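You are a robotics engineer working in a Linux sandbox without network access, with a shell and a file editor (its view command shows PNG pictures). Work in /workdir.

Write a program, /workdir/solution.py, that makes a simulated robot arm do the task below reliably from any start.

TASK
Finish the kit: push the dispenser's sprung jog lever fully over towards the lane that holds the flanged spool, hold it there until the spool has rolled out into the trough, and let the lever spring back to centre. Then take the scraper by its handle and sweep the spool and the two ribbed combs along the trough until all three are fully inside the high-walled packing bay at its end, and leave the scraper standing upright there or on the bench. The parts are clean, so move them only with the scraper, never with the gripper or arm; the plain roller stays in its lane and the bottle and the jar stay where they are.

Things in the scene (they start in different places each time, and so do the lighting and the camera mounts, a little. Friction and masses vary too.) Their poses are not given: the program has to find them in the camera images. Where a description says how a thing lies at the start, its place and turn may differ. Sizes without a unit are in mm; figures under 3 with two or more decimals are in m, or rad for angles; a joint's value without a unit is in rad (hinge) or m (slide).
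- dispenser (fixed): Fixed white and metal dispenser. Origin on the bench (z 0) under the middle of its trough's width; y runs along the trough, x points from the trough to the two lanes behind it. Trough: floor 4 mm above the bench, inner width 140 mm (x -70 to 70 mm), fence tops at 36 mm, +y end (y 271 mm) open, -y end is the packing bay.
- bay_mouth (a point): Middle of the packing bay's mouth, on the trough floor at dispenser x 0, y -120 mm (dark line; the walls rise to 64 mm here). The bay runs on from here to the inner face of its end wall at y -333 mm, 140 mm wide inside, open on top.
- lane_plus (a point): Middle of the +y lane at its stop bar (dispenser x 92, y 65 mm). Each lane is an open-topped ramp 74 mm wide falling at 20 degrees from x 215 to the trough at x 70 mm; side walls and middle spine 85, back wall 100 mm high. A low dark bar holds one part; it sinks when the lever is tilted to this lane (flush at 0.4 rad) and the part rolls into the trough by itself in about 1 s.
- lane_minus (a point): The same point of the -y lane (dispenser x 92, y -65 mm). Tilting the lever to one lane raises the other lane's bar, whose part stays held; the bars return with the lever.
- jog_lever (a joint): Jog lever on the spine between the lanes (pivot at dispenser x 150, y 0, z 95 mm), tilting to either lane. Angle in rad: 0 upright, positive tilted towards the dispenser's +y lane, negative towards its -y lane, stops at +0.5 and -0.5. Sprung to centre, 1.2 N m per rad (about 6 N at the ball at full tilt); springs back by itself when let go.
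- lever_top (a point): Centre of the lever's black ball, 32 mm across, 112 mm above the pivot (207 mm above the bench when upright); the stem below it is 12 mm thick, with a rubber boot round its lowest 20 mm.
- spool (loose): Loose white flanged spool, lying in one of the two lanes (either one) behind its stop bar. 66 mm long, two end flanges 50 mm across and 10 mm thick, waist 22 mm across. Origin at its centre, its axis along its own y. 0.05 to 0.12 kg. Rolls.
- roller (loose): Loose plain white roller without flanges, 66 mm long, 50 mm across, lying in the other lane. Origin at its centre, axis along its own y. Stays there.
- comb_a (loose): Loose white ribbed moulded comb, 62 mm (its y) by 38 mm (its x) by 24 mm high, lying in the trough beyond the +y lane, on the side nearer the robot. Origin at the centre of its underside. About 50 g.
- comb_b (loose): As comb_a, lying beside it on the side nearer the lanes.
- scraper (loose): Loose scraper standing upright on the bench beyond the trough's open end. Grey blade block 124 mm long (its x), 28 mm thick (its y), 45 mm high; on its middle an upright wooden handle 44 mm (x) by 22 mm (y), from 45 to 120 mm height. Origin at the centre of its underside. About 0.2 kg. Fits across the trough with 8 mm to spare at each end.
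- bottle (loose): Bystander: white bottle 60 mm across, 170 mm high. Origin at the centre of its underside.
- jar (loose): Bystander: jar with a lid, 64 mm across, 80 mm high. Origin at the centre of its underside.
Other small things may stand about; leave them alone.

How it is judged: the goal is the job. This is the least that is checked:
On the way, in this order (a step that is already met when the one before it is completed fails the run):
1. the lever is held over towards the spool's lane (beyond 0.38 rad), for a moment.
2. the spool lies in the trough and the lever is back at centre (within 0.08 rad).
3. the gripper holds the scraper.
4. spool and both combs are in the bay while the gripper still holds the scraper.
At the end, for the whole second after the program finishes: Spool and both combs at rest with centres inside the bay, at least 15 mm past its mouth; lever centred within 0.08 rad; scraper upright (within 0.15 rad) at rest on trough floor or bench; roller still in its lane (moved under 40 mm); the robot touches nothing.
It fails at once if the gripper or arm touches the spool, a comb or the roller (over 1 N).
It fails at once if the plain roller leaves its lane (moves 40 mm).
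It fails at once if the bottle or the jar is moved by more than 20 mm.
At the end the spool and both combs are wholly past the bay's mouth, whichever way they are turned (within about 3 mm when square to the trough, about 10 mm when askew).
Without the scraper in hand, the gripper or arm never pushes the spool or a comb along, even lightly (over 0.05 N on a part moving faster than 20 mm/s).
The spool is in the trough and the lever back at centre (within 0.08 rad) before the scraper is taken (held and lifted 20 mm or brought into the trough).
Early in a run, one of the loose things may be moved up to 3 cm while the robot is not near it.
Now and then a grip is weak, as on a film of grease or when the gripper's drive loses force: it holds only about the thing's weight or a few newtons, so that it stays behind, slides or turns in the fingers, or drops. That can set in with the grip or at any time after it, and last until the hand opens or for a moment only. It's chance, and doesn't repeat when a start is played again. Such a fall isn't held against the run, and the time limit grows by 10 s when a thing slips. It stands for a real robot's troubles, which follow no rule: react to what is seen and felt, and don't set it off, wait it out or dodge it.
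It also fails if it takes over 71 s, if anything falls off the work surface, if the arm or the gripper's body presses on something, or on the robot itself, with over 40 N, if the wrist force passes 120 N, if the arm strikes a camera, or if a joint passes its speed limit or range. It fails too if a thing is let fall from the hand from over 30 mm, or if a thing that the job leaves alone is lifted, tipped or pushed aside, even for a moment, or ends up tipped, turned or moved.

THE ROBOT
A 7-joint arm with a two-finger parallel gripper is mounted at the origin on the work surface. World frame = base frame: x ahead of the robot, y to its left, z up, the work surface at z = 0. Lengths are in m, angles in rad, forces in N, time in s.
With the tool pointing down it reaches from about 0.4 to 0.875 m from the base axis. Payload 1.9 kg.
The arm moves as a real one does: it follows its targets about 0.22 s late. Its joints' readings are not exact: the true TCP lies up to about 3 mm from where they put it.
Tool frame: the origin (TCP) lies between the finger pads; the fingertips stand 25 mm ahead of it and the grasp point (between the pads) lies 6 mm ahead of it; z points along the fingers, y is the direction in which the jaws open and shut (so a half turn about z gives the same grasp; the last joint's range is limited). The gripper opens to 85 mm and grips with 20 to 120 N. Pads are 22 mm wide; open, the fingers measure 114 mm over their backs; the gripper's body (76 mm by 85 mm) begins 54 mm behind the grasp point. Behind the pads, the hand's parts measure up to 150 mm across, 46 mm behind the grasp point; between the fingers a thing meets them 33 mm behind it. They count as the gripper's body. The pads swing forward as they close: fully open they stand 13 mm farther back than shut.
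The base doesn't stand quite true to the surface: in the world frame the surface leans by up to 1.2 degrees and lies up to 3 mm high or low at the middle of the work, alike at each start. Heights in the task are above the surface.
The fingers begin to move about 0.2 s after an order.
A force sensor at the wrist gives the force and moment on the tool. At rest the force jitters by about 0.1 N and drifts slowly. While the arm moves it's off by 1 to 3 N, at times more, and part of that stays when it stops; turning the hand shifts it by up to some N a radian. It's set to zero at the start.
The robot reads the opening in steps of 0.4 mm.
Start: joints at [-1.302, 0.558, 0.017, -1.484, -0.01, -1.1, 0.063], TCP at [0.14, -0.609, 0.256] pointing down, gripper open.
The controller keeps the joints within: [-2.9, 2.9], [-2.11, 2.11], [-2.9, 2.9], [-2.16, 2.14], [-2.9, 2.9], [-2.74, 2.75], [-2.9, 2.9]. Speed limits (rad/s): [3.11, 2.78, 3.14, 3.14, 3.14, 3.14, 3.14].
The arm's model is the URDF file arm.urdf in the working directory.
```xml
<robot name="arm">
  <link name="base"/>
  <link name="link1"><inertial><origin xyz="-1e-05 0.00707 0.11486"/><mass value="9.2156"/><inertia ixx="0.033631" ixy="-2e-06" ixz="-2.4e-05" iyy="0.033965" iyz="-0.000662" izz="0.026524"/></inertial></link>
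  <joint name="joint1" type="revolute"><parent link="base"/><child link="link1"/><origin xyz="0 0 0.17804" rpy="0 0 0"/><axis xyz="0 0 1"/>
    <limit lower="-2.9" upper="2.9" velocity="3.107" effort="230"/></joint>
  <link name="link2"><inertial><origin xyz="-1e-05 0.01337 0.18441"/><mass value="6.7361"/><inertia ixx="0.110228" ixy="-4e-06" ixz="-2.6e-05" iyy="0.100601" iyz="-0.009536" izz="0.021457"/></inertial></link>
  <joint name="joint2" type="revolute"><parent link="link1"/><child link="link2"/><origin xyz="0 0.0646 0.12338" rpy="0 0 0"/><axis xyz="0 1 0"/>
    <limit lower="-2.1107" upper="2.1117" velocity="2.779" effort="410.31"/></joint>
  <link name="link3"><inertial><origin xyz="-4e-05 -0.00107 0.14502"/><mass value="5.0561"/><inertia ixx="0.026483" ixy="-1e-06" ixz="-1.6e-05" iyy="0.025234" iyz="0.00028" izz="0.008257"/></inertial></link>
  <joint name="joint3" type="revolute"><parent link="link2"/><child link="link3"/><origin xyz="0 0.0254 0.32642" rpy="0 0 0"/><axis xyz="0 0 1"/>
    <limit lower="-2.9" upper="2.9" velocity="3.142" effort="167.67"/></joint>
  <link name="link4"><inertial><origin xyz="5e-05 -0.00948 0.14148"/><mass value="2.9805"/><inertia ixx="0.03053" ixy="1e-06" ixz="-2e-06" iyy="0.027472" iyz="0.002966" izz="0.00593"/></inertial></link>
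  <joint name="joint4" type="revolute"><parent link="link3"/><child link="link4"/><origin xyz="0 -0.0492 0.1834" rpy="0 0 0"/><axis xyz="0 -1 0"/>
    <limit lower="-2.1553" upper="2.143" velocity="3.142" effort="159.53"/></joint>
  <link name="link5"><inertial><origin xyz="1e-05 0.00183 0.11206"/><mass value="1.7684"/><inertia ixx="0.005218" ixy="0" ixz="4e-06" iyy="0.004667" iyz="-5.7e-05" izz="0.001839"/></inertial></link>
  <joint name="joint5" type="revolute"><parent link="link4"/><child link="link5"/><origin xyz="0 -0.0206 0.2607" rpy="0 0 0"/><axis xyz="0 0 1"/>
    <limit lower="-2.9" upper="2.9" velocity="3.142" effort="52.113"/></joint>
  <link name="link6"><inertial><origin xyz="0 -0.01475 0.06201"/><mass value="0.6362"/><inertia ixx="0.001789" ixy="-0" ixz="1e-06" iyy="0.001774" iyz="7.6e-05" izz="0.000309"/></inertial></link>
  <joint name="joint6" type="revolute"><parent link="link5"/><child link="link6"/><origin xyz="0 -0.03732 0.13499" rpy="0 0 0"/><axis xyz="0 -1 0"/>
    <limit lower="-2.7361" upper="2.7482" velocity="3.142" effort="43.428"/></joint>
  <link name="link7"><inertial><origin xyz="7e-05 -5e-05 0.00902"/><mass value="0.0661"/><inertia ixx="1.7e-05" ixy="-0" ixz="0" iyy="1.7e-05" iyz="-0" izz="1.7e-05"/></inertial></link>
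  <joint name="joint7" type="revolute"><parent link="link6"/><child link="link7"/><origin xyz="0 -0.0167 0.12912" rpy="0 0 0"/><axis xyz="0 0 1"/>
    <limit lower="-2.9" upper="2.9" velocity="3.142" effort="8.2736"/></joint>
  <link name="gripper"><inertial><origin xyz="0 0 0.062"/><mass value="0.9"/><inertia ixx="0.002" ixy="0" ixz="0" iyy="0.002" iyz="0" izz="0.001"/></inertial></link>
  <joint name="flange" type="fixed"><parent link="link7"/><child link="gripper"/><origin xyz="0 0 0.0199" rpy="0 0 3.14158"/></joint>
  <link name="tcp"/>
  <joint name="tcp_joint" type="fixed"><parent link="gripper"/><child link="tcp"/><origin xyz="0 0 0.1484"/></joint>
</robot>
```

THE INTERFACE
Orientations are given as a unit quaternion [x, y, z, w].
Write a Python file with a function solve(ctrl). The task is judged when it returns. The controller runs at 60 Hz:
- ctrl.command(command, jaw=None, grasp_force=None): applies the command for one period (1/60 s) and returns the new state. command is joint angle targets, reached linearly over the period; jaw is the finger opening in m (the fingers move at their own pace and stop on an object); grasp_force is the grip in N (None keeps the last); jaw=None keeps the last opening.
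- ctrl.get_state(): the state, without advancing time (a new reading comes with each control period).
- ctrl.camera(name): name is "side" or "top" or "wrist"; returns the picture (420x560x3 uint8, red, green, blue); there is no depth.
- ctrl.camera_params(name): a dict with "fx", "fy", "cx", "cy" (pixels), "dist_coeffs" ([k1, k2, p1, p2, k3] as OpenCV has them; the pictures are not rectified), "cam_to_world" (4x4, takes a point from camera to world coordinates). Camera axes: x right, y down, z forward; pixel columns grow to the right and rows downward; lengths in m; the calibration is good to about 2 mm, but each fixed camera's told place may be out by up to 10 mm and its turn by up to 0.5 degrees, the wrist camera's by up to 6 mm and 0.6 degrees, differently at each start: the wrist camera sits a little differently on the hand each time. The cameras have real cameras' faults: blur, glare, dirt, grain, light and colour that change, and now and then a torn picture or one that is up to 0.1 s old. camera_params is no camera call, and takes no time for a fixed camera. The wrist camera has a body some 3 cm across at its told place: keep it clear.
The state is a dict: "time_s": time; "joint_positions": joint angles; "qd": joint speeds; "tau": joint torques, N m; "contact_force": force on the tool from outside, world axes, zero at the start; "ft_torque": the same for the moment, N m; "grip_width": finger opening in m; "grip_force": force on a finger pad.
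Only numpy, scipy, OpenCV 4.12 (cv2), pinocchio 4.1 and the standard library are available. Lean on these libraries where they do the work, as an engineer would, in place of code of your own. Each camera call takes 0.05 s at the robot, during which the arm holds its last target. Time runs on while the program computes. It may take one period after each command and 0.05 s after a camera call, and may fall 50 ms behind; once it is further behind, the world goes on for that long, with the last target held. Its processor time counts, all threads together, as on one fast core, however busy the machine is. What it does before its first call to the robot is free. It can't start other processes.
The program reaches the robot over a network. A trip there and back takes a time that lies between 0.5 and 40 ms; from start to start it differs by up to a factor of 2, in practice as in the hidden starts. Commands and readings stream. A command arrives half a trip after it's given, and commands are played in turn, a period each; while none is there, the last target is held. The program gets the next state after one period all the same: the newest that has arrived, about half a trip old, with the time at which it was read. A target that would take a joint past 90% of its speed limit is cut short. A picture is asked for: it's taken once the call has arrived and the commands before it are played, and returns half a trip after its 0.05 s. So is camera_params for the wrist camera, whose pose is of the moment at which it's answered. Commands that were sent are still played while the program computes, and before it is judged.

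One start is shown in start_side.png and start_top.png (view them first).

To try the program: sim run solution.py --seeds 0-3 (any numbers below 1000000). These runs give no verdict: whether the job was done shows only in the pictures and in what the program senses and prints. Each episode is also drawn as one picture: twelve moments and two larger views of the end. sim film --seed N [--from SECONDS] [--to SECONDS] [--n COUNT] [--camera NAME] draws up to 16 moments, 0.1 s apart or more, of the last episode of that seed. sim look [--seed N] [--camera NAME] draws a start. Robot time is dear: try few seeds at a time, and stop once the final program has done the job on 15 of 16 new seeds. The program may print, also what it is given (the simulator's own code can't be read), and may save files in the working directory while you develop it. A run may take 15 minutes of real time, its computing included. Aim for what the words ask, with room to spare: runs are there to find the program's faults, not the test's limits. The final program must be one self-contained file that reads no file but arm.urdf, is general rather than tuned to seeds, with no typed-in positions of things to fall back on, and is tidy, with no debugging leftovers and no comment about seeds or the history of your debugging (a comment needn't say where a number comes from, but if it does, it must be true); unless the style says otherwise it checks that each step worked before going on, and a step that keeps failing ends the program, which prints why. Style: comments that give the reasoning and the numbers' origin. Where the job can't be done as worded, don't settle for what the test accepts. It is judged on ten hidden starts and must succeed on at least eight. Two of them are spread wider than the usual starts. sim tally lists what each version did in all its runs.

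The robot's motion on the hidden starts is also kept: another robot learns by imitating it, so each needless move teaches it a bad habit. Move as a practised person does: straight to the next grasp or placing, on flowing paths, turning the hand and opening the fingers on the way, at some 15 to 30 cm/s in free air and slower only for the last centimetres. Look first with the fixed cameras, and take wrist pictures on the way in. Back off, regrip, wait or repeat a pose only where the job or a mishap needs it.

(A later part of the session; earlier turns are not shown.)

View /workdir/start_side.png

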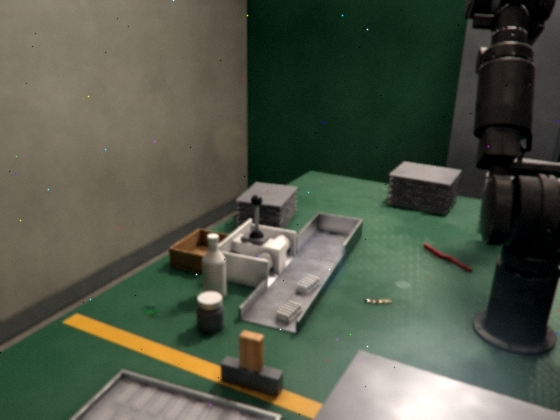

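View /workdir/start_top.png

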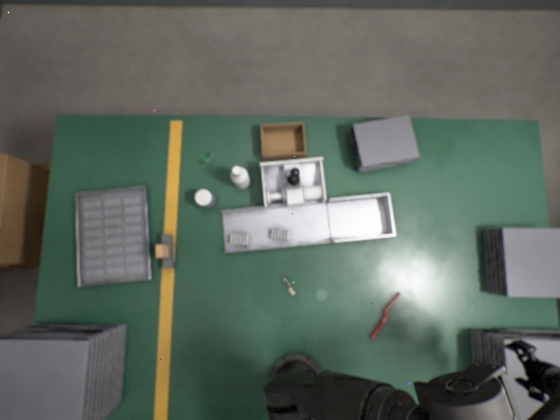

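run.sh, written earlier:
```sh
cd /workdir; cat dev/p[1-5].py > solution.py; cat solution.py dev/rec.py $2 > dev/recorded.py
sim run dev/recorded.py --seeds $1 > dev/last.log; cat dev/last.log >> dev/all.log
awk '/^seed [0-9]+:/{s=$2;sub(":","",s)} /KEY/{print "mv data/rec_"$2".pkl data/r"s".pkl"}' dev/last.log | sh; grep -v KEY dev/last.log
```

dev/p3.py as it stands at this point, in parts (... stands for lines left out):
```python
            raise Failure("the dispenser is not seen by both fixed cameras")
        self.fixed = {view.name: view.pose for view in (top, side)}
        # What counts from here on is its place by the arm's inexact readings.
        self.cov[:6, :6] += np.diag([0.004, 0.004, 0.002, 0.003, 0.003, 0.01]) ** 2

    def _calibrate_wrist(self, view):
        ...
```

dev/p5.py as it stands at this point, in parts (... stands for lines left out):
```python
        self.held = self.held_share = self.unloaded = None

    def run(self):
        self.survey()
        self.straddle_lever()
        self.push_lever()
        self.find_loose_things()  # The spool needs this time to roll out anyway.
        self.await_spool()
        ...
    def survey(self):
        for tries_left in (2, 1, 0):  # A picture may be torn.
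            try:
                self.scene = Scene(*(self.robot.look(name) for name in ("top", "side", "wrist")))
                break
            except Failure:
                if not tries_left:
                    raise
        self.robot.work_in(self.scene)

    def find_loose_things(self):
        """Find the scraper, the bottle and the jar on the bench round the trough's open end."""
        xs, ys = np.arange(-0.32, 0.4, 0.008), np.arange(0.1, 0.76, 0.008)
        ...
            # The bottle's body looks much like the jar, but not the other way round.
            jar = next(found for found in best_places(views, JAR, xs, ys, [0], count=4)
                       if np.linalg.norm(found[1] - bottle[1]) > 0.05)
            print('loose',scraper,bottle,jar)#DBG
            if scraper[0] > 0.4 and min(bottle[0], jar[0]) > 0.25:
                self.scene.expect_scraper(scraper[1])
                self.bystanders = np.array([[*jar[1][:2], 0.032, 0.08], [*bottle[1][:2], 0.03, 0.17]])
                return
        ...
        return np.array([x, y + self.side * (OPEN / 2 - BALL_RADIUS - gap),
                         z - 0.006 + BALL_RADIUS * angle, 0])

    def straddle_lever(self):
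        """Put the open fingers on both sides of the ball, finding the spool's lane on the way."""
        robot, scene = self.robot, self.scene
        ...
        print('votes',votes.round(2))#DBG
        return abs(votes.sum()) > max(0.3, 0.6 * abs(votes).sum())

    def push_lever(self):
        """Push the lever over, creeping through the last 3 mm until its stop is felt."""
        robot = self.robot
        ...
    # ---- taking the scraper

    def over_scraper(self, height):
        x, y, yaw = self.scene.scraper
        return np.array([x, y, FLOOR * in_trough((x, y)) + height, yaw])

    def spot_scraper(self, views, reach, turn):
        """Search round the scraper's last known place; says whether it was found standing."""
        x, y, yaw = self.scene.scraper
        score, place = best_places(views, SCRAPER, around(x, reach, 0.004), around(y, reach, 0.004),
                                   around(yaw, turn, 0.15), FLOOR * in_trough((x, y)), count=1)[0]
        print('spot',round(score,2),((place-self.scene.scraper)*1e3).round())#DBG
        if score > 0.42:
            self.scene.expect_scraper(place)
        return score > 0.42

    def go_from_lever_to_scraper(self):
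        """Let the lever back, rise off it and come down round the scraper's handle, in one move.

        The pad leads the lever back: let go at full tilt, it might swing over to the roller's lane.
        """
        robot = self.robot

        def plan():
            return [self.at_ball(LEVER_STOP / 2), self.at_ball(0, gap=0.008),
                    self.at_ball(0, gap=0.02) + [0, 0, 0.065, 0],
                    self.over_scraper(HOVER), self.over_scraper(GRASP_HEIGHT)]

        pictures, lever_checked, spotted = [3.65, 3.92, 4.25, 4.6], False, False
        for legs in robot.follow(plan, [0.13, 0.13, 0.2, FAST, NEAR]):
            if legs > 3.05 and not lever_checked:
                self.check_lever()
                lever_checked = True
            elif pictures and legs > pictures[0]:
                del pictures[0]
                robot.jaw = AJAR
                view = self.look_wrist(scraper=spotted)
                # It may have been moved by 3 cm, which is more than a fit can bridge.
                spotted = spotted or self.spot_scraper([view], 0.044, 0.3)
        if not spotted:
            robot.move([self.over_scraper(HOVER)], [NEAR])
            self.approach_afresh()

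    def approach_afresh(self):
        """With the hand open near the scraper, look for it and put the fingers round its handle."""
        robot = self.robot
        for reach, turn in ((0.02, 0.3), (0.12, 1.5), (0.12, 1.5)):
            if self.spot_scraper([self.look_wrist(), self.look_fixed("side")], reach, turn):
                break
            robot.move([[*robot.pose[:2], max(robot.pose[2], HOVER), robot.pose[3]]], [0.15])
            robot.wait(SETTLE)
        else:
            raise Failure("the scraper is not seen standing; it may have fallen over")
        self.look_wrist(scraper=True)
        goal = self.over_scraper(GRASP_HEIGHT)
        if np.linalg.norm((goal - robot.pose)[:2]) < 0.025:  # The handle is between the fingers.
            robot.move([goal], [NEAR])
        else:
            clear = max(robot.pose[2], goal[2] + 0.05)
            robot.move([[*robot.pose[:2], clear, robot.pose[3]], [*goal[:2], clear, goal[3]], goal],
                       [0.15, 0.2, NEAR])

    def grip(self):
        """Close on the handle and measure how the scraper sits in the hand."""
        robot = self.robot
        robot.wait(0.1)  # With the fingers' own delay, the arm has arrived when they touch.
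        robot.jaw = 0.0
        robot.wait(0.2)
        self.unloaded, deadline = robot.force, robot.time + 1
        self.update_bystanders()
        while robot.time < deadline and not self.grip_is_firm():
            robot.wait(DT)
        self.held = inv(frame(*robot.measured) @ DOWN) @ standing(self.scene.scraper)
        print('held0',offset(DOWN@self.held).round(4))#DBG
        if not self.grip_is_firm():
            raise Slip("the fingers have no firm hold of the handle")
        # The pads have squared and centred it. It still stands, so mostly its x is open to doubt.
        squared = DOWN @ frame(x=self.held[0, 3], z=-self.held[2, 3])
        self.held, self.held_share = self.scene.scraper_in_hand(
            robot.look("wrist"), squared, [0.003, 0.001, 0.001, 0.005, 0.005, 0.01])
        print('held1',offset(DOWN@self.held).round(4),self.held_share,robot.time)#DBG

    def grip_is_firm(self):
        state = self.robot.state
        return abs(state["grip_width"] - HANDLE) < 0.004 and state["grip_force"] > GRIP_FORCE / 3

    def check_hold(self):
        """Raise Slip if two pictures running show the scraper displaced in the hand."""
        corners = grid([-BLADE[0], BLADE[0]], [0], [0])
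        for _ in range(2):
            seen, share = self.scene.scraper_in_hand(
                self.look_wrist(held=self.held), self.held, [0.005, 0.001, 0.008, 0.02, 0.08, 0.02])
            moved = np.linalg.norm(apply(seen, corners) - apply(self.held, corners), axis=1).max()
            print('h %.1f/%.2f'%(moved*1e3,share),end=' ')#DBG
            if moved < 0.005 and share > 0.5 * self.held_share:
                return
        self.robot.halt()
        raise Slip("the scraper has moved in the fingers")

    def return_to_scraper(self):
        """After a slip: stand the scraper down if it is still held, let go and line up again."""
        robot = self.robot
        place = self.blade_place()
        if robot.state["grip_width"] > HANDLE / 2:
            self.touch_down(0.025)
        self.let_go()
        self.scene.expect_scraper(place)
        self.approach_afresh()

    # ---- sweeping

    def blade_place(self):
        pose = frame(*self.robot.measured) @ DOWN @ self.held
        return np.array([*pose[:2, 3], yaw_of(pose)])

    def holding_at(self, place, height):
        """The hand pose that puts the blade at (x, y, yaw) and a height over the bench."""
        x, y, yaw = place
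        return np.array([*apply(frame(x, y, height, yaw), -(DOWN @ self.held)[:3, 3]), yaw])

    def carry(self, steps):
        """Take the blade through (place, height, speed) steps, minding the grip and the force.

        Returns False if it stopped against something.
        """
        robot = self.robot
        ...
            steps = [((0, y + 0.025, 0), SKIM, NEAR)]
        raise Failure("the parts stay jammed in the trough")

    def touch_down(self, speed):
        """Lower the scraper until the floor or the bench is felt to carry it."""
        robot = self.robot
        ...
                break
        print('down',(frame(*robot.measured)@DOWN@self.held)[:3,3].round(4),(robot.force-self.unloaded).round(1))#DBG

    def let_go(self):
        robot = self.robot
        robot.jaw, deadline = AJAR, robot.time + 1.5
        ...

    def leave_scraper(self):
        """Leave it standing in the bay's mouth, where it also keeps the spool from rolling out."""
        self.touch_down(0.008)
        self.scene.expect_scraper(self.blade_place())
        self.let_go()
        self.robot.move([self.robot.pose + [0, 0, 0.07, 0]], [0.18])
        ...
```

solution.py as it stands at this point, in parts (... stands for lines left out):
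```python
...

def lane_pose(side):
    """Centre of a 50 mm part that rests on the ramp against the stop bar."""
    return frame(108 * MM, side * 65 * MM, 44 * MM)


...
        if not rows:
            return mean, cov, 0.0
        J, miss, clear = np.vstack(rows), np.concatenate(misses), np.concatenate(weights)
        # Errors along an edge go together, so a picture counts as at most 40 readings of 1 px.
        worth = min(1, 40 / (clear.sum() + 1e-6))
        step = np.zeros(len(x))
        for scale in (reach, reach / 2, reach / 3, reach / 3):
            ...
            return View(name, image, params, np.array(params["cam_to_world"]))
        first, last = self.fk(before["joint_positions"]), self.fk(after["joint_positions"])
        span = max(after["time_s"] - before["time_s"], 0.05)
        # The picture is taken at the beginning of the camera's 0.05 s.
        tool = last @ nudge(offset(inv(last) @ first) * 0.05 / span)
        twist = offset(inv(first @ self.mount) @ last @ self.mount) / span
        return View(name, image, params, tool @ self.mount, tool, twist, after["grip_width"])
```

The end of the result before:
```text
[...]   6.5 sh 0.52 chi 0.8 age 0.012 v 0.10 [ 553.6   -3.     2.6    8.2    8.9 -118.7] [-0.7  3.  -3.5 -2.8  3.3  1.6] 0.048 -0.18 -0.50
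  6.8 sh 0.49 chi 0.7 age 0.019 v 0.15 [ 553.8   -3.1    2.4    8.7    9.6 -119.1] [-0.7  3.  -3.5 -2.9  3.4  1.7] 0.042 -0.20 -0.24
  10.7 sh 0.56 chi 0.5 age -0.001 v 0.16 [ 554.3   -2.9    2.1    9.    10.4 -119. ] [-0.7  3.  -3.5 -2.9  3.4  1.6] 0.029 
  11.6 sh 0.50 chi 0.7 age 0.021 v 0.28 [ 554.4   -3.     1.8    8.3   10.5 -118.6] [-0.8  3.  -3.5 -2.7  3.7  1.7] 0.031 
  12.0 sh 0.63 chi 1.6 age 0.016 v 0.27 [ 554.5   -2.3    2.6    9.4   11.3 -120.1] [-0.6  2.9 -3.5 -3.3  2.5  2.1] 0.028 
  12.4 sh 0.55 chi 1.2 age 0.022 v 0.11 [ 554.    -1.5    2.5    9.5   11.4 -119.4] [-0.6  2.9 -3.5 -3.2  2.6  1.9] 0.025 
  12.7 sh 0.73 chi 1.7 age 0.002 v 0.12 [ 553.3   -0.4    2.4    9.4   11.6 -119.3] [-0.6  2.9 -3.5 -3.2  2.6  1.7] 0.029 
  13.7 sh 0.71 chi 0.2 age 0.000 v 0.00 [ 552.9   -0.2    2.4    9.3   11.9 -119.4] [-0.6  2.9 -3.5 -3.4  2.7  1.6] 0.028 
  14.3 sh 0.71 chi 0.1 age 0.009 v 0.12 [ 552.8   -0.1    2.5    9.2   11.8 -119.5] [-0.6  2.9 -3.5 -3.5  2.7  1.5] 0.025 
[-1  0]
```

```bash
cd /workdir; python - <<'E'
exec(open('dev/ed.py').read())
sub('p2','at most 40 readings','at most 100 readings','min(1, 40 /','min(1, 100 /','frame(108 * MM','frame(107 * MM')
sub('p3','[0.004, 0.004, 0.002, 0.003, 0.003, 0.01]','[0.005, 0.005, 0.002, 0.01, 0.01, 0.012]')
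sub('p4','''of the camera's 0.05 s.
''','''of the camera's 0.05 s, and mid-exposure is
        # about 0.01 s before that (the mean of the fitted ages).
''','* 0.05 / span)','* 0.06 / span)')
s=open('dev/p5.py').read()
s=s.replace('self.scene.expect_scraper(scraper[1])','self.scraper = scraper[1]').replace('self.scene.expect_scraper(self.blade_place())','self.scraper = self.blade_place()').replace('self.scene.scraper)','self.scraper)').replace('self.scene.scraper\n','self.scraper\n')
a=s.index('    def straddle_lever');b=s.index('    def push_lever')
s=s[:a]+'''    def straddle_lever(self, votes):
        """Put the open fingers on both sides of the ball, finding the spool's lane on the way."""
        astride = np.array([*PIVOT[:2], PIVOT[2] + LEVER_LENGTH - 0.004, 0])
        above = astride + [0, 0, 0.07, 0]
        way_in = [above, astride], [FAST, NEAR], [0.75, 0.92, 1.25, 1.7]
        # The wrong lane would spoil the kit, so in doubt look again from straight over the parts.
        second_look = ([above, above - [0.11, 0, 0, 0], above, astride], [NEAR, 0.15, 0.15, NEAR],
                       [1.4, 1.8, 2.1, 2.4, 2.8])
        for plan, speeds, pictures in (way_in, second_look):
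            for legs in self.robot.follow(plan, speeds):
                if pictures and legs > pictures[0]:
                    del pictures[0]
                    votes.append(lane_vote(self.look_wrist(lever=0)))
            print('votes',np.round(votes,2))#DBG
            if abs(sum(votes)) > max(0.5, 0.6 * np.abs(votes).sum()):  # Clear and mostly agreed.
                self.side = np.sign(sum(votes))
                return
        raise Failure("the spool cannot be told from the roller")

'''+s[b:]
a=s.index('    def spot_scraper');b=s.index('    # ---- sweeping')
s=s[:a]+'''    def spot_scraper(self, views, reach, turn):
        """Search round the scraper's last place and refine it in the first view, a wrist view.

        Says whether it was found standing.
        """
        x, y, yaw = self.scraper
        score, place = best_places(views, SCRAPER, around(x, reach, 0.003), around(y, reach, 0.003),
                                   around(yaw, turn, 0.1), FLOOR * in_trough((x, y)), count=1)[0]
        place, share = fit_standing_scraper(views[0], place)
        print('spot',round(score,2),round(share,2),((place-self.scraper)*1e3).round())#DBG
        found = score > 0.45 and share > 0.35
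        if found:
            self.scraper = place
        return found

    def go_from_lever_to_scraper(self):
        """Let the lever back, rise off it and come down round the scraper's handle, in one move.

        The pad leads the lever back: let go at full tilt, it might swing over to the roller's lane.
        """
        robot = self.robot

        def plan():
            return [self.at_ball(LEVER_STOP / 2), self.at_ball(0, gap=0.008),
                    self.at_ball(0, gap=0.02) + [0, 0, 0.065, 0],
                    self.over_scraper(HOVER), self.over_scraper(GRASP_HEIGHT)]

        pictures, side, sightings = [3.9, 4.2, 4.5], None, 0
        for legs in robot.follow(plan, [0.13, 0.13, 0.2, FAST, NEAR]):
            if legs > 3.05 and side is None:
                self.check_lever()
                side = self.look_fixed("side")
                robot.jaw = AJAR
            elif pictures and legs > pictures[0]:
                del pictures[0]
                if sightings:
                    sightings += self.spot_scraper([self.look_wrist()], 0.009, 0.1)
                else:  # It may have been moved by 3 cm since it was found.
                    sightings += self.spot_scraper([self.look_wrist(), side], 0.039, 0.2)
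                if not pictures and not sightings:  # The fingertips are still above the handle.
                    robot.halt()
                    break
        if not sightings:
            self.approach_afresh()

    def approach_afresh(self):
        """With the hand open near the scraper, look for it and put the fingers round its handle."""
        robot = self.robot
        for reach, turn in ((0.021, 0.3), (0.12, 1.5), (0.12, 1.5)):
            if self.spot_scraper([self.look_wrist(), self.look_fixed("side")], reach, turn):
                break
            robot.move([[*robot.pose[:2], max(robot.pose[2], HOVER), robot.pose[3]]], [0.15])
            robot.wait(SETTLE)
        else:
            raise Failure("the scraper is not seen standing; it may have fallen over")
        goal = self.over_scraper(GRASP_HEIGHT)
        if np.linalg.norm((goal - robot.pose)[:2]) < 0.025:  # The handle is between the fingers.
            robot.move([goal], [NEAR])
        else:
            clear = max(robot.pose[2], goal[2] + 0.05)
            robot.move([[*robot.pose[:2], clear, robot.pose[3]], [*goal[:2], clear, goal[3]], goal],
                       [0.15, 0.2, NEAR])

    def grip(self):
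        """Close on the handle and measure how the scraper sits in the hand."""
        robot = self.robot
        robot.wait(0.1)  # With the fingers' own delay, the arm has arrived when they touch.
        robot.jaw = 0.0
        robot.wait(0.2)
        self.unloaded, deadline = robot.force, robot.time + 1
        if not in_trough(self.scraper):
            self.update_bystanders()
        while robot.time < deadline and not self.grip_is_firm():
            robot.wait(DT)
        # The pads square and centre it, which leaves its place along them and its height.
        x, _, z = (inv(frame(*robot.measured)) @ standing(self.scraper))[:3, 3]
        self.held = DOWN @ frame(x, 0, z)
        if not self.grip_is_firm():
            raise Slip("the fingers have no firm hold of the handle")
        view = robot.look("wrist")
        self.tool_in_camera = self.scene.tool_in(view)
        poses, scores = self.rate_holds(view, grid(around(0, 0.006, MM / 2), around(0, MM, MM), [0], [0]))
        self.held, self.held_score = poses[scores.argmax()], scores.max()
        print('held %.1f'%(x*1e3),(offset(DOWN@self.held)[:3]*1e3).round(1),scores.max().round(2),robot.time)#DBG

    def grip_is_firm(self):
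        state = self.robot.state
        return abs(state["grip_width"] - HANDLE) < 0.004 and state["grip_force"] > GRIP_FORCE / 3

    def rate_holds(self, view, changes):
        """Rate the hold as it is known, then each change (x, y, z, turn between the pads) of it."""
        poses = np.array([self.held, *(nudge([*c[:3], 0, c[3], 0]) @ self.held for c in changes)])
        camera = self.tool_in_camera
        return poses, view.rate(SCRAPER, camera @ poses, [(view.hand, camera)])

    def check_hold(self):
        """Raise Slip if in two pictures running a slid or turned scraper fits clearly better."""
        slips = grid(around(0, 0.006, 0.003), np.arange(-0.006, 0.031, 0.003), around(0, 0.25, 0.05))
        for _ in range(2):
            poses, scores = self.rate_holds(self.look_wrist(held=self.held), slips)
            moved = np.linalg.norm(poses[:, :3, 3] - self.held[:3, 3], axis=1) > 0.005
            best = np.where(moved, scores, -1).argmax()
            print('h %.2f/%.2f'%(scores[~moved].max(),scores[best]),end=' ')#DBG
            if scores[~moved].max() > max(scores[best] - 0.04, 0.45 * self.held_score):
                return
        self.robot.halt()
        self.held = poses[best]
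        raise Slip("the scraper has moved in the fingers")

    def return_to_scraper(self):
        """After a slip: stand the scraper down if it is still held, let go and line up again."""
        self.scraper = self.blade_place()
        if self.robot.state["grip_width"] > HANDLE / 2:
            self.touch_down()
        self.let_go()
        self.approach_afresh()

'''+s[b:]
a=s.index('    def touch_down');b=s.index('    def let_go')
s=s[:a]+'''    def touch_down(self):
        """Lower the scraper until it is felt to stand. The arm is stiff, so the last mm are slow."""
        robot = self.robot
        hanging = frame(*robot.pose) @ DOWN @ self.held
        drop = apply(hanging, grid([-BLADE[0], BLADE[0]], [0], [0]))[:, 2].min()
        drop -= FLOOR * in_trough(self.blade_place())
        plan = [robot.pose - [0, 0, max(drop + extra, 0), 0] for extra in (-0.002, 0.002)]
        for _ in robot.follow(plan, [0.06, 0.006]):
            if (robot.force - self.unloaded)[2] > 1:
                robot.halt(ease=(0, 0, 0.2 * MM))
                break
        print('down',(frame(*robot.measured)@DOWN@self.held)[:3,3].round(4),(robot.force-self.unloaded).round(1))#DBG

'''+s[b:]
open('dev/p5.py','w').write(s)
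sub('p5','self.touch_down(0.008)','self.touch_down()','''        self.survey()
        self.straddle_lever()
''','''        top = self.survey()
        self.straddle_lever([lane_vote(top)])
''','''            try:
                self.scene = Scene(*(self.robot.look(name) for name in ("top", "side", "wrist")))
''','''            top, side, wrist = (self.robot.look(name) for name in ("top", "side", "wrist"))
            try:
                self.scene = Scene(top, side, wrist)
''','''        self.robot.work_in(self.scene)
''','''        self.robot.work_in(self.scene)
        return top
''',"print('loose',scraper,bottle,jar)","print('loose',[(round(float(a),2),(b*1e3).round().tolist()) for a,b in(scraper,bottle,jar)])")
E
time sh dev/run.sh 0-5
```

```text
seed 0: stopped at 11.67 s: the program stopped with an error, or used up its computing time (11.67 s, 0.72 s of it while the program computed)
  peaks (forces smoothed over 0.04 s; joint_speed as a share of its limit): {'wrist_N': 15.15, 'joint_speed': 0.2}
  printed:
    Traceback (most recent call last):
      File "/workdir/dev/recorded.py", line 1159, in solve
        try: _solve(r)
             ~~~~~~^^^
      File "/workdir/dev/recorded.py", line 1136, in solve
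        Job(ctrl).run()
        ~~~~~~~~~~~~~^^
      File "/workdir/dev/recorded.py", line 773, in run
        self.sweep()
        ~~~~~~~~~~^^
      File "/workdir/dev/recorded.py", line 1089, in sweep
        if self.carry(steps):
           ~~~~~~~~~~^^^^^^^
      File "/workdir/dev/recorded.py", line 1064, in carry
        self.check_hold()
        ~~~~~~~~~~~~~~~^^
      File "/workdir/dev/recorded.py", line 1015, in check_hold
        poses, scores = self.rate_holds(self.look_wrist(held=self.held), slips)
                        ~~~~~~~~~~~~~~~^^^^^^^^^^^^^^^^^^^^^^^^^^^^^^^^^^^^^^^^
      File "/workdir/dev/recorded.py", line 1007, in rate_holds
        poses = np.array([self.held, *(nudge([*c[:3], 0, c[3], 0]) @ self.held for c in changes)])
                         ^^^^^^^^^^^^^^^^^^^^^^^^^^^^^^^^^^^^^^^^^^^^^^^^^^^^^^^^^^^^^^^^^^^^^^^^
      File "/workdir/dev/recorded.py", line 1007, in <genexpr>
        poses = np.array([self.held, *(nudge([*c[:3], 0, c[3], 0]) @ self.held for c in changes)])
                                                         ~^^^
    IndexError: index 3 is out of bounds for axis 0 with size 3
    votes [-0.73 -0.12  0.19 -0.82 -0.76]
    lever -1.8 12.5 6.0667
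    loose [(0.8, [-106.0, 428.0, 785.0]), (0.71, [250.0, 258.0, 0.0]), (0.69, [152.0, 354.0, 0.0])]
    spool 0.04 0.7 [ 0.039 -0.071  0.   ]
    centre -0.02 0.24
    spot 0.7 0.51 [ 4.  8. 40.]
    spot 1.17 0.61 [ -2.   4. -15.]
    spot 1.07 0.73 [-0. -1. 11.]
    by 0.36 [0. 0.]
    by 0.3 [0. 0.]
    held -0.3 [  -0.8    0.  -110.8] 0.74 11.1333
    route [-0.104  0.439  0.821] 0.024 [[0.0, 0.3, 0.0]]
    end at 11.7
seed 1: stopped at 11.67 s: the program stopped with an error, or used up its computing time (11.67 s, 0.82 s of it while the program computed)
  peaks (forces smoothed over 0.04 s; joint_speed as a share of its limit): {'wrist_N': 10.46, 'joint_speed': 0.23}
  printed:
    Traceback (most recent call last):
      File "/workdir/dev/recorded.py", line 1159, in solve
        try: _solve(r)
             ~~~~~~^^^
      File "/workdir/dev/recorded.py", line 1136, in solve
        Job(ctrl).run()
        ~~~~~~~~~~~~~^^
      File "/workdir/dev/recorded.py", line 773, in run
        self.sweep()
        ~~~~~~~~~~^^
      File "/workdir/dev/recorded.py", line 1089, in sweep
        if self.carry(steps):
           ~~~~~~~~~~^^^^^^^
      File "/workdir/dev/recorded.py", line 1064, in carry
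        self.check_hold()
        ~~~~~~~~~~~~~~~^^
      File "/workdir/dev/recorded.py", line 1015, in check_hold
        poses, scores = self.rate_holds(self.look_wrist(held=self.held), slips)
                        ~~~~~~~~~~~~~~~^^^^^^^^^^^^^^^^^^^^^^^^^^^^^^^^^^^^^^^^
      File "/workdir/dev/recorded.py", line 1007, in rate_holds
        poses = np.array([self.held, *(nudge([*c[:3], 0, c[3], 0]) @ self.held for c in changes)])
                         ^^^^^^^^^^^^^^^^^^^^^^^^^^^^^^^^^^^^^^^^^^^^^^^^^^^^^^^^^^^^^^^^^^^^^^^^
      File "/workdir/dev/recorded.py", line 1007, in <genexpr>
        poses = np.array([self.held, *(nudge([*c[:3], 0, c[3], 0]) @ self.held for c in changes)])
                                                         ~^^^
    IndexError: index 3 is out of bounds for axis 0 with size 3
    votes [-0.61 -0.46 -0.33 -0.82 -1.08]
    lever 1.5 8.2 6.25
    loose [(0.75, [58.0, 382.0, -436.0]), (0.63, [152.0, 172.0, 0.0]), (0.45, [136.0, 324.0, 0.0])]
    spool 0.08 0.8 [ 0.021 -0.077  0.   ]
    centre 0.0 0.27
    spot 0.74 0.44 [-3.  5. 32.]
    spot 0.74 0.53 [  5.   4. -19.]
    spot 0.83 0.67 [-5.  3.  5.]
    by 0.38 [-8. -4.]
    by 0.16 [0. 3.]
    held -0.9 [  -0.9    1.  -110.9] 0.68 11.1167
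    route [ 0.055  0.395 -0.418] 0.024 [[0.028, 0.363, -0.209], [0.0, 0.3, 0.0]]
    end at 11.7
seed 2: stopped at 12.17 s: the program stopped with an error, or used up its computing time (12.17 s, 0.76 s of it while the program computed)
  peaks (forces smoothed over 0.04 s; joint_speed as a share of its limit): {'wrist_N': 16.83, 'joint_speed': 0.18}
  printed:
    Traceback (most recent call last):
      File "/workdir/dev/recorded.py", line 1159, in solve
        try: _solve(r)
             ~~~~~~^^^
      File "/workdir/dev/recorded.py", line 1136, in solve
        Job(ctrl).run()
        ~~~~~~~~~~~~~^^
      File "/workdir/dev/recorded.py", line 773, in run
        self.sweep()
        ~~~~~~~~~~^^
      File "/workdir/dev/recorded.py", line 1089, in sweep
        if self.carry(steps):
           ~~~~~~~~~~^^^^^^^
      File "/workdir/dev/recorded.py", line 1064, in carry
        self.check_hold()
        ~~~~~~~~~~~~~~~^^
      File "/workdir/dev/recorded.py", line 1015, in check_hold
        poses, scores = self.rate_holds(self.look_wrist(held=self.held), slips)
                        ~~~~~~~~~~~~~~~^^^^^^^^^^^^^^^^^^^^^^^^^^^^^^^^^^^^^^^^
      File "/workdir/dev/recorded.py", line 1007, in rate_holds
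        poses = np.array([self.held, *(nudge([*c[:3], 0, c[3], 0]) @ self.held for c in changes)])
                         ^^^^^^^^^^^^^^^^^^^^^^^^^^^^^^^^^^^^^^^^^^^^^^^^^^^^^^^^^^^^^^^^^^^^^^^^
      File "/workdir/dev/recorded.py", line 1007, in <genexpr>
        poses = np.array([self.held, *(nudge([*c[:3], 0, c[3], 0]) @ self.held for c in changes)])
                                                         ~^^^
    IndexError: index 3 is out of bounds for axis 0 with size 3
    votes [-0.76 -0.93 -0.46 -0.96 -1.05]
    lever -0.8 12.4 5.875
    loose [(0.74, [-206.0, 564.0, -87.0]), (0.61, [118.0, 396.0, 0.0]), (0.59, [24.0, 490.0, 0.0])]
    spool 0.08 0.61 [ 0.045 -0.071  0.   ]
    centre 0.0 0.32
    spot 0.69 0.44 [  7.   5. -54.]
    spot 0.99 0.73 [-5.  3. 27.]
    spot 1.09 0.62 [ -1.   3. -12.]
    by 0.19 [ 3. -3.]
    by 0.16 [ 0. -1.]
    held -0.6 [  -1.6    0.  -111. ] 0.69 11.625
    route [-0.206  0.576 -0.127] 0.024 [[0.0, 0.3, 0.0]]
    end at 12.2
seed 3: stopped at 11.97 s: the program stopped with an error, or used up its computing time (11.97 s, 0.76 s of it while the program computed)
  peaks (forces smoothed over 0.04 s; joint_speed as a share of its limit): {'wrist_N': 13.53, 'joint_speed': 0.28}
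  printed:
    Traceback (most recent call last):
      File "/workdir/dev/recorded.py", line 1159, in solve
        try: _solve(r)
             ~~~~~~^^^
      File "/workdir/dev/recorded.py", line 1136, in solve
        Job(ctrl).run()
        ~~~~~~~~~~~~~^^
      File "/workdir/dev/recorded.py", line 773, in run
        self.sweep()
        ~~~~~~~~~~^^
      File "/workdir/dev/recorded.py", line 1089, in sweep
        if self.carry(steps):
           ~~~~~~~~~~^^^^^^^
      File "/workdir/dev/recorded.py", line 1064, in carry
        self.check_hold()
        ~~~~~~~~~~~~~~~^^
      File "/workdir/dev/recorded.py", line 1015, in check_hold
        poses, scores = self.rate_holds(self.look_wrist(held=self.held), slips)
                        ~~~~~~~~~~~~~~~^^^^^^^^^^^^^^^^^^^^^^^^^^^^^^^^^^^^^^^^
      File "/workdir/dev/recorded.py", line 1007, in rate_holds
        poses = np.array([self.held, *(nudge([*c[:3], 0, c[3], 0]) @ self.held for c in changes)])
                         ^^^^^^^^^^^^^^^^^^^^^^^^^^^^^^^^^^^^^^^^^^^^^^^^^^^^^^^^^^^^^^^^^^^^^^^^
      File "/workdir/dev/recorded.py", line 1007, in <genexpr>
        poses = np.array([self.held, *(nudge([*c[:3], 0, c[3], 0]) @ self.held for c in changes)])
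                                                         ~^^^
    IndexError: index 3 is out of bounds for axis 0 with size 3
    votes [-0.71 -1.17 -0.46 -1.39 -1.39]
    lever -1.8 11.4 5.775
    loose [(0.85, [2.0, 600.0, -873.0]), (0.5, [250.0, 372.0, 0.0]), (0.59, [140.0, 478.0, 0.0])]
    spool 0.13 0.81 [-0.042 -0.068  0.   ]
    centre -0.02 0.36
    spot 0.76 0.63 [ -3.   3. -59.]
    spot 1.18 0.77 [-0.  3. 60.]
    spot 1.12 0.65 [-2.  1. -3.]
    by 0.36 [-1.  1.]
    by 0.13 [-4.  4.]
    held -0.5 [  -1.5   -1.  -110.9] 0.76 11.425
    route [-0.004  0.607 -0.875] 0.024 [[0.0, 0.3, 0.0]]
    end at 12.0
seed 4: stopped at 11.44 s: the program stopped with an error, or used up its computing time (11.44 s, 0.72 s of it while the program computed)
  peaks (forces smoothed over 0.04 s; joint_speed as a share of its limit): {'wrist_N': 13.81, 'joint_speed': 0.19}
  printed:
    Traceback (most recent call last):
      File "/workdir/dev/recorded.py", line 1159, in solve
        try: _solve(r)
             ~~~~~~^^^
      File "/workdir/dev/recorded.py", line 1136, in solve
        Job(ctrl).run()
        ~~~~~~~~~~~~~^^
      File "/workdir/dev/recorded.py", line 773, in run
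        self.sweep()
        ~~~~~~~~~~^^
      File "/workdir/dev/recorded.py", line 1089, in sweep
        if self.carry(steps):
           ~~~~~~~~~~^^^^^^^
      File "/workdir/dev/recorded.py", line 1064, in carry
        self.check_hold()
        ~~~~~~~~~~~~~~~^^
      File "/workdir/dev/recorded.py", line 1015, in check_hold
        poses, scores = self.rate_holds(self.look_wrist(held=self.held), slips)
                        ~~~~~~~~~~~~~~~^^^^^^^^^^^^^^^^^^^^^^^^^^^^^^^^^^^^^^^^
      File "/workdir/dev/recorded.py", line 1007, in rate_holds
        poses = np.array([self.held, *(nudge([*c[:3], 0, c[3], 0]) @ self.held for c in changes)])
                         ^^^^^^^^^^^^^^^^^^^^^^^^^^^^^^^^^^^^^^^^^^^^^^^^^^^^^^^^^^^^^^^^^^^^^^^^
      File "/workdir/dev/recorded.py", line 1007, in <genexpr>
        poses = np.array([self.held, *(nudge([*c[:3], 0, c[3], 0]) @ self.held for c in changes)])
                                                         ~^^^
    IndexError: index 3 is out of bounds for axis 0 with size 3
    votes [-0.11 -0.92 -0.29 -0.64 -0.48]
    lever 0.2 10.0 6.1167
    loose [(0.79, [-86.0, 334.0, -87.0]), (0.65, [136.0, 192.0, 0.0]), (0.67, [50.0, 338.0, 0.0])]
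    spool 0.07 0.58 [ 0.036 -0.077  0.   ]
    centre 0.0 0.28
    spot 0.61 0.26 [ 0. -2. 35.]
    spot 0.72 0.55 [ -0.   5. -23.]
    spot 0.91 0.69 [ -1.   4. -33.]
    by 0.46 [2. 4.]
    by 0.22 [0. 0.]
    held -0.5 [  -1.     1.  -110.9] 0.58 10.9083
    route [-0.088  0.344 -0.143] 0.05 [[-0.024, 0.295, -0.143], [0.0, 0.285, 0.0]]
    end at 11.4
seed 5: stopped at 10.98 s: the program stopped with an error, or used up its computing time (10.98 s, 0.62 s of it while the program computed)
  peaks (forces smoothed over 0.04 s; joint_speed as a share of its limit): {'wrist_N': 13.92, 'joint_speed': 0.35}
  printed:
    Traceback (most recent call last):
      File "/workdir/dev/recorded.py", line 1159, in solve
        try: _solve(r)
             ~~~~~~^^^
      File "/workdir/dev/recorded.py", line 1136, in solve
        Job(ctrl).run()
        ~~~~~~~~~~~~~^^
      File "/workdir/dev/recorded.py", line 773, in run
        self.sweep()
        ~~~~~~~~~~^^
      File "/workdir/dev/recorded.py", line 1089, in sweep
        if self.carry(steps):
           ~~~~~~~~~~^^^^^^^
      File "/workdir/dev/recorded.py", line 1064, in carry
        self.check_hold()
        ~~~~~~~~~~~~~~~^^
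      File "/workdir/dev/recorded.py", line 1015, in check_hold
        poses, scores = self.rate_holds(self.look_wrist(held=self.held), slips)
                        ~~~~~~~~~~~~~~~^^^^^^^^^^^^^^^^^^^^^^^^^^^^^^^^^^^^^^^^
      File "/workdir/dev/recorded.py", line 1007, in rate_holds
        poses = np.array([self.held, *(nudge([*c[:3], 0, c[3], 0]) @ self.held for c in changes)])
                         ^^^^^^^^^^^^^^^^^^^^^^^^^^^^^^^^^^^^^^^^^^^^^^^^^^^^^^^^^^^^^^^^^^^^^^^^
      File "/workdir/dev/recorded.py", line 1007, in <genexpr>
        poses = np.array([self.held, *(nudge([*c[:3], 0, c[3], 0]) @ self.held for c in changes)])
                                                         ~^^^
    IndexError: index 3 is out of bounds for axis 0 with size 3
    votes [0.88 0.9  0.39 1.01 1.37]
    lever 0.1 8.7 5.675
    loose [(0.69, [-30.0, 392.0, -960.0]), (0.71, [148.0, 324.0, 0.0]), (0.56, [38.0, 482.0, 0.0])]
    spool 0.04 0.41 [-0.003  0.056  0.   ]
    centre 0.0 0.36
    spot 0.62 0.47 [ 21. -23. -33.]
    spot 0.84 0.52 [-4.  9. 30.]
    spot 0.94 0.53 [-5. 11. -0.]
    by 0.37 [4. 1.]
    by 0.54 [2. 0.]
    held -0.9 [  -6.9    0.  -110.8] 0.43 10.45
    route [-0.021  0.394 -0.963] 0.024 [[0.0, 0.3, 0.0]]
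    end at 11.0
seed 0 drawn, picture: /workdir/pics/film_26_0.png
seed 1 drawn, picture: /workdir/pics/film_26_1.png
seed 2 drawn, picture: /workdir/pics/film_26_2.png
seed 3 drawn, picture: /workdir/pics/film_26_3.png
seed 4 drawn, picture: /workdir/pics/film_26_4.png
seed 5 drawn, picture: /workdir/pics/film_26_5.png
6 run

real	1m5.800s
user	0m0.050s
sys	0m0.046s
```

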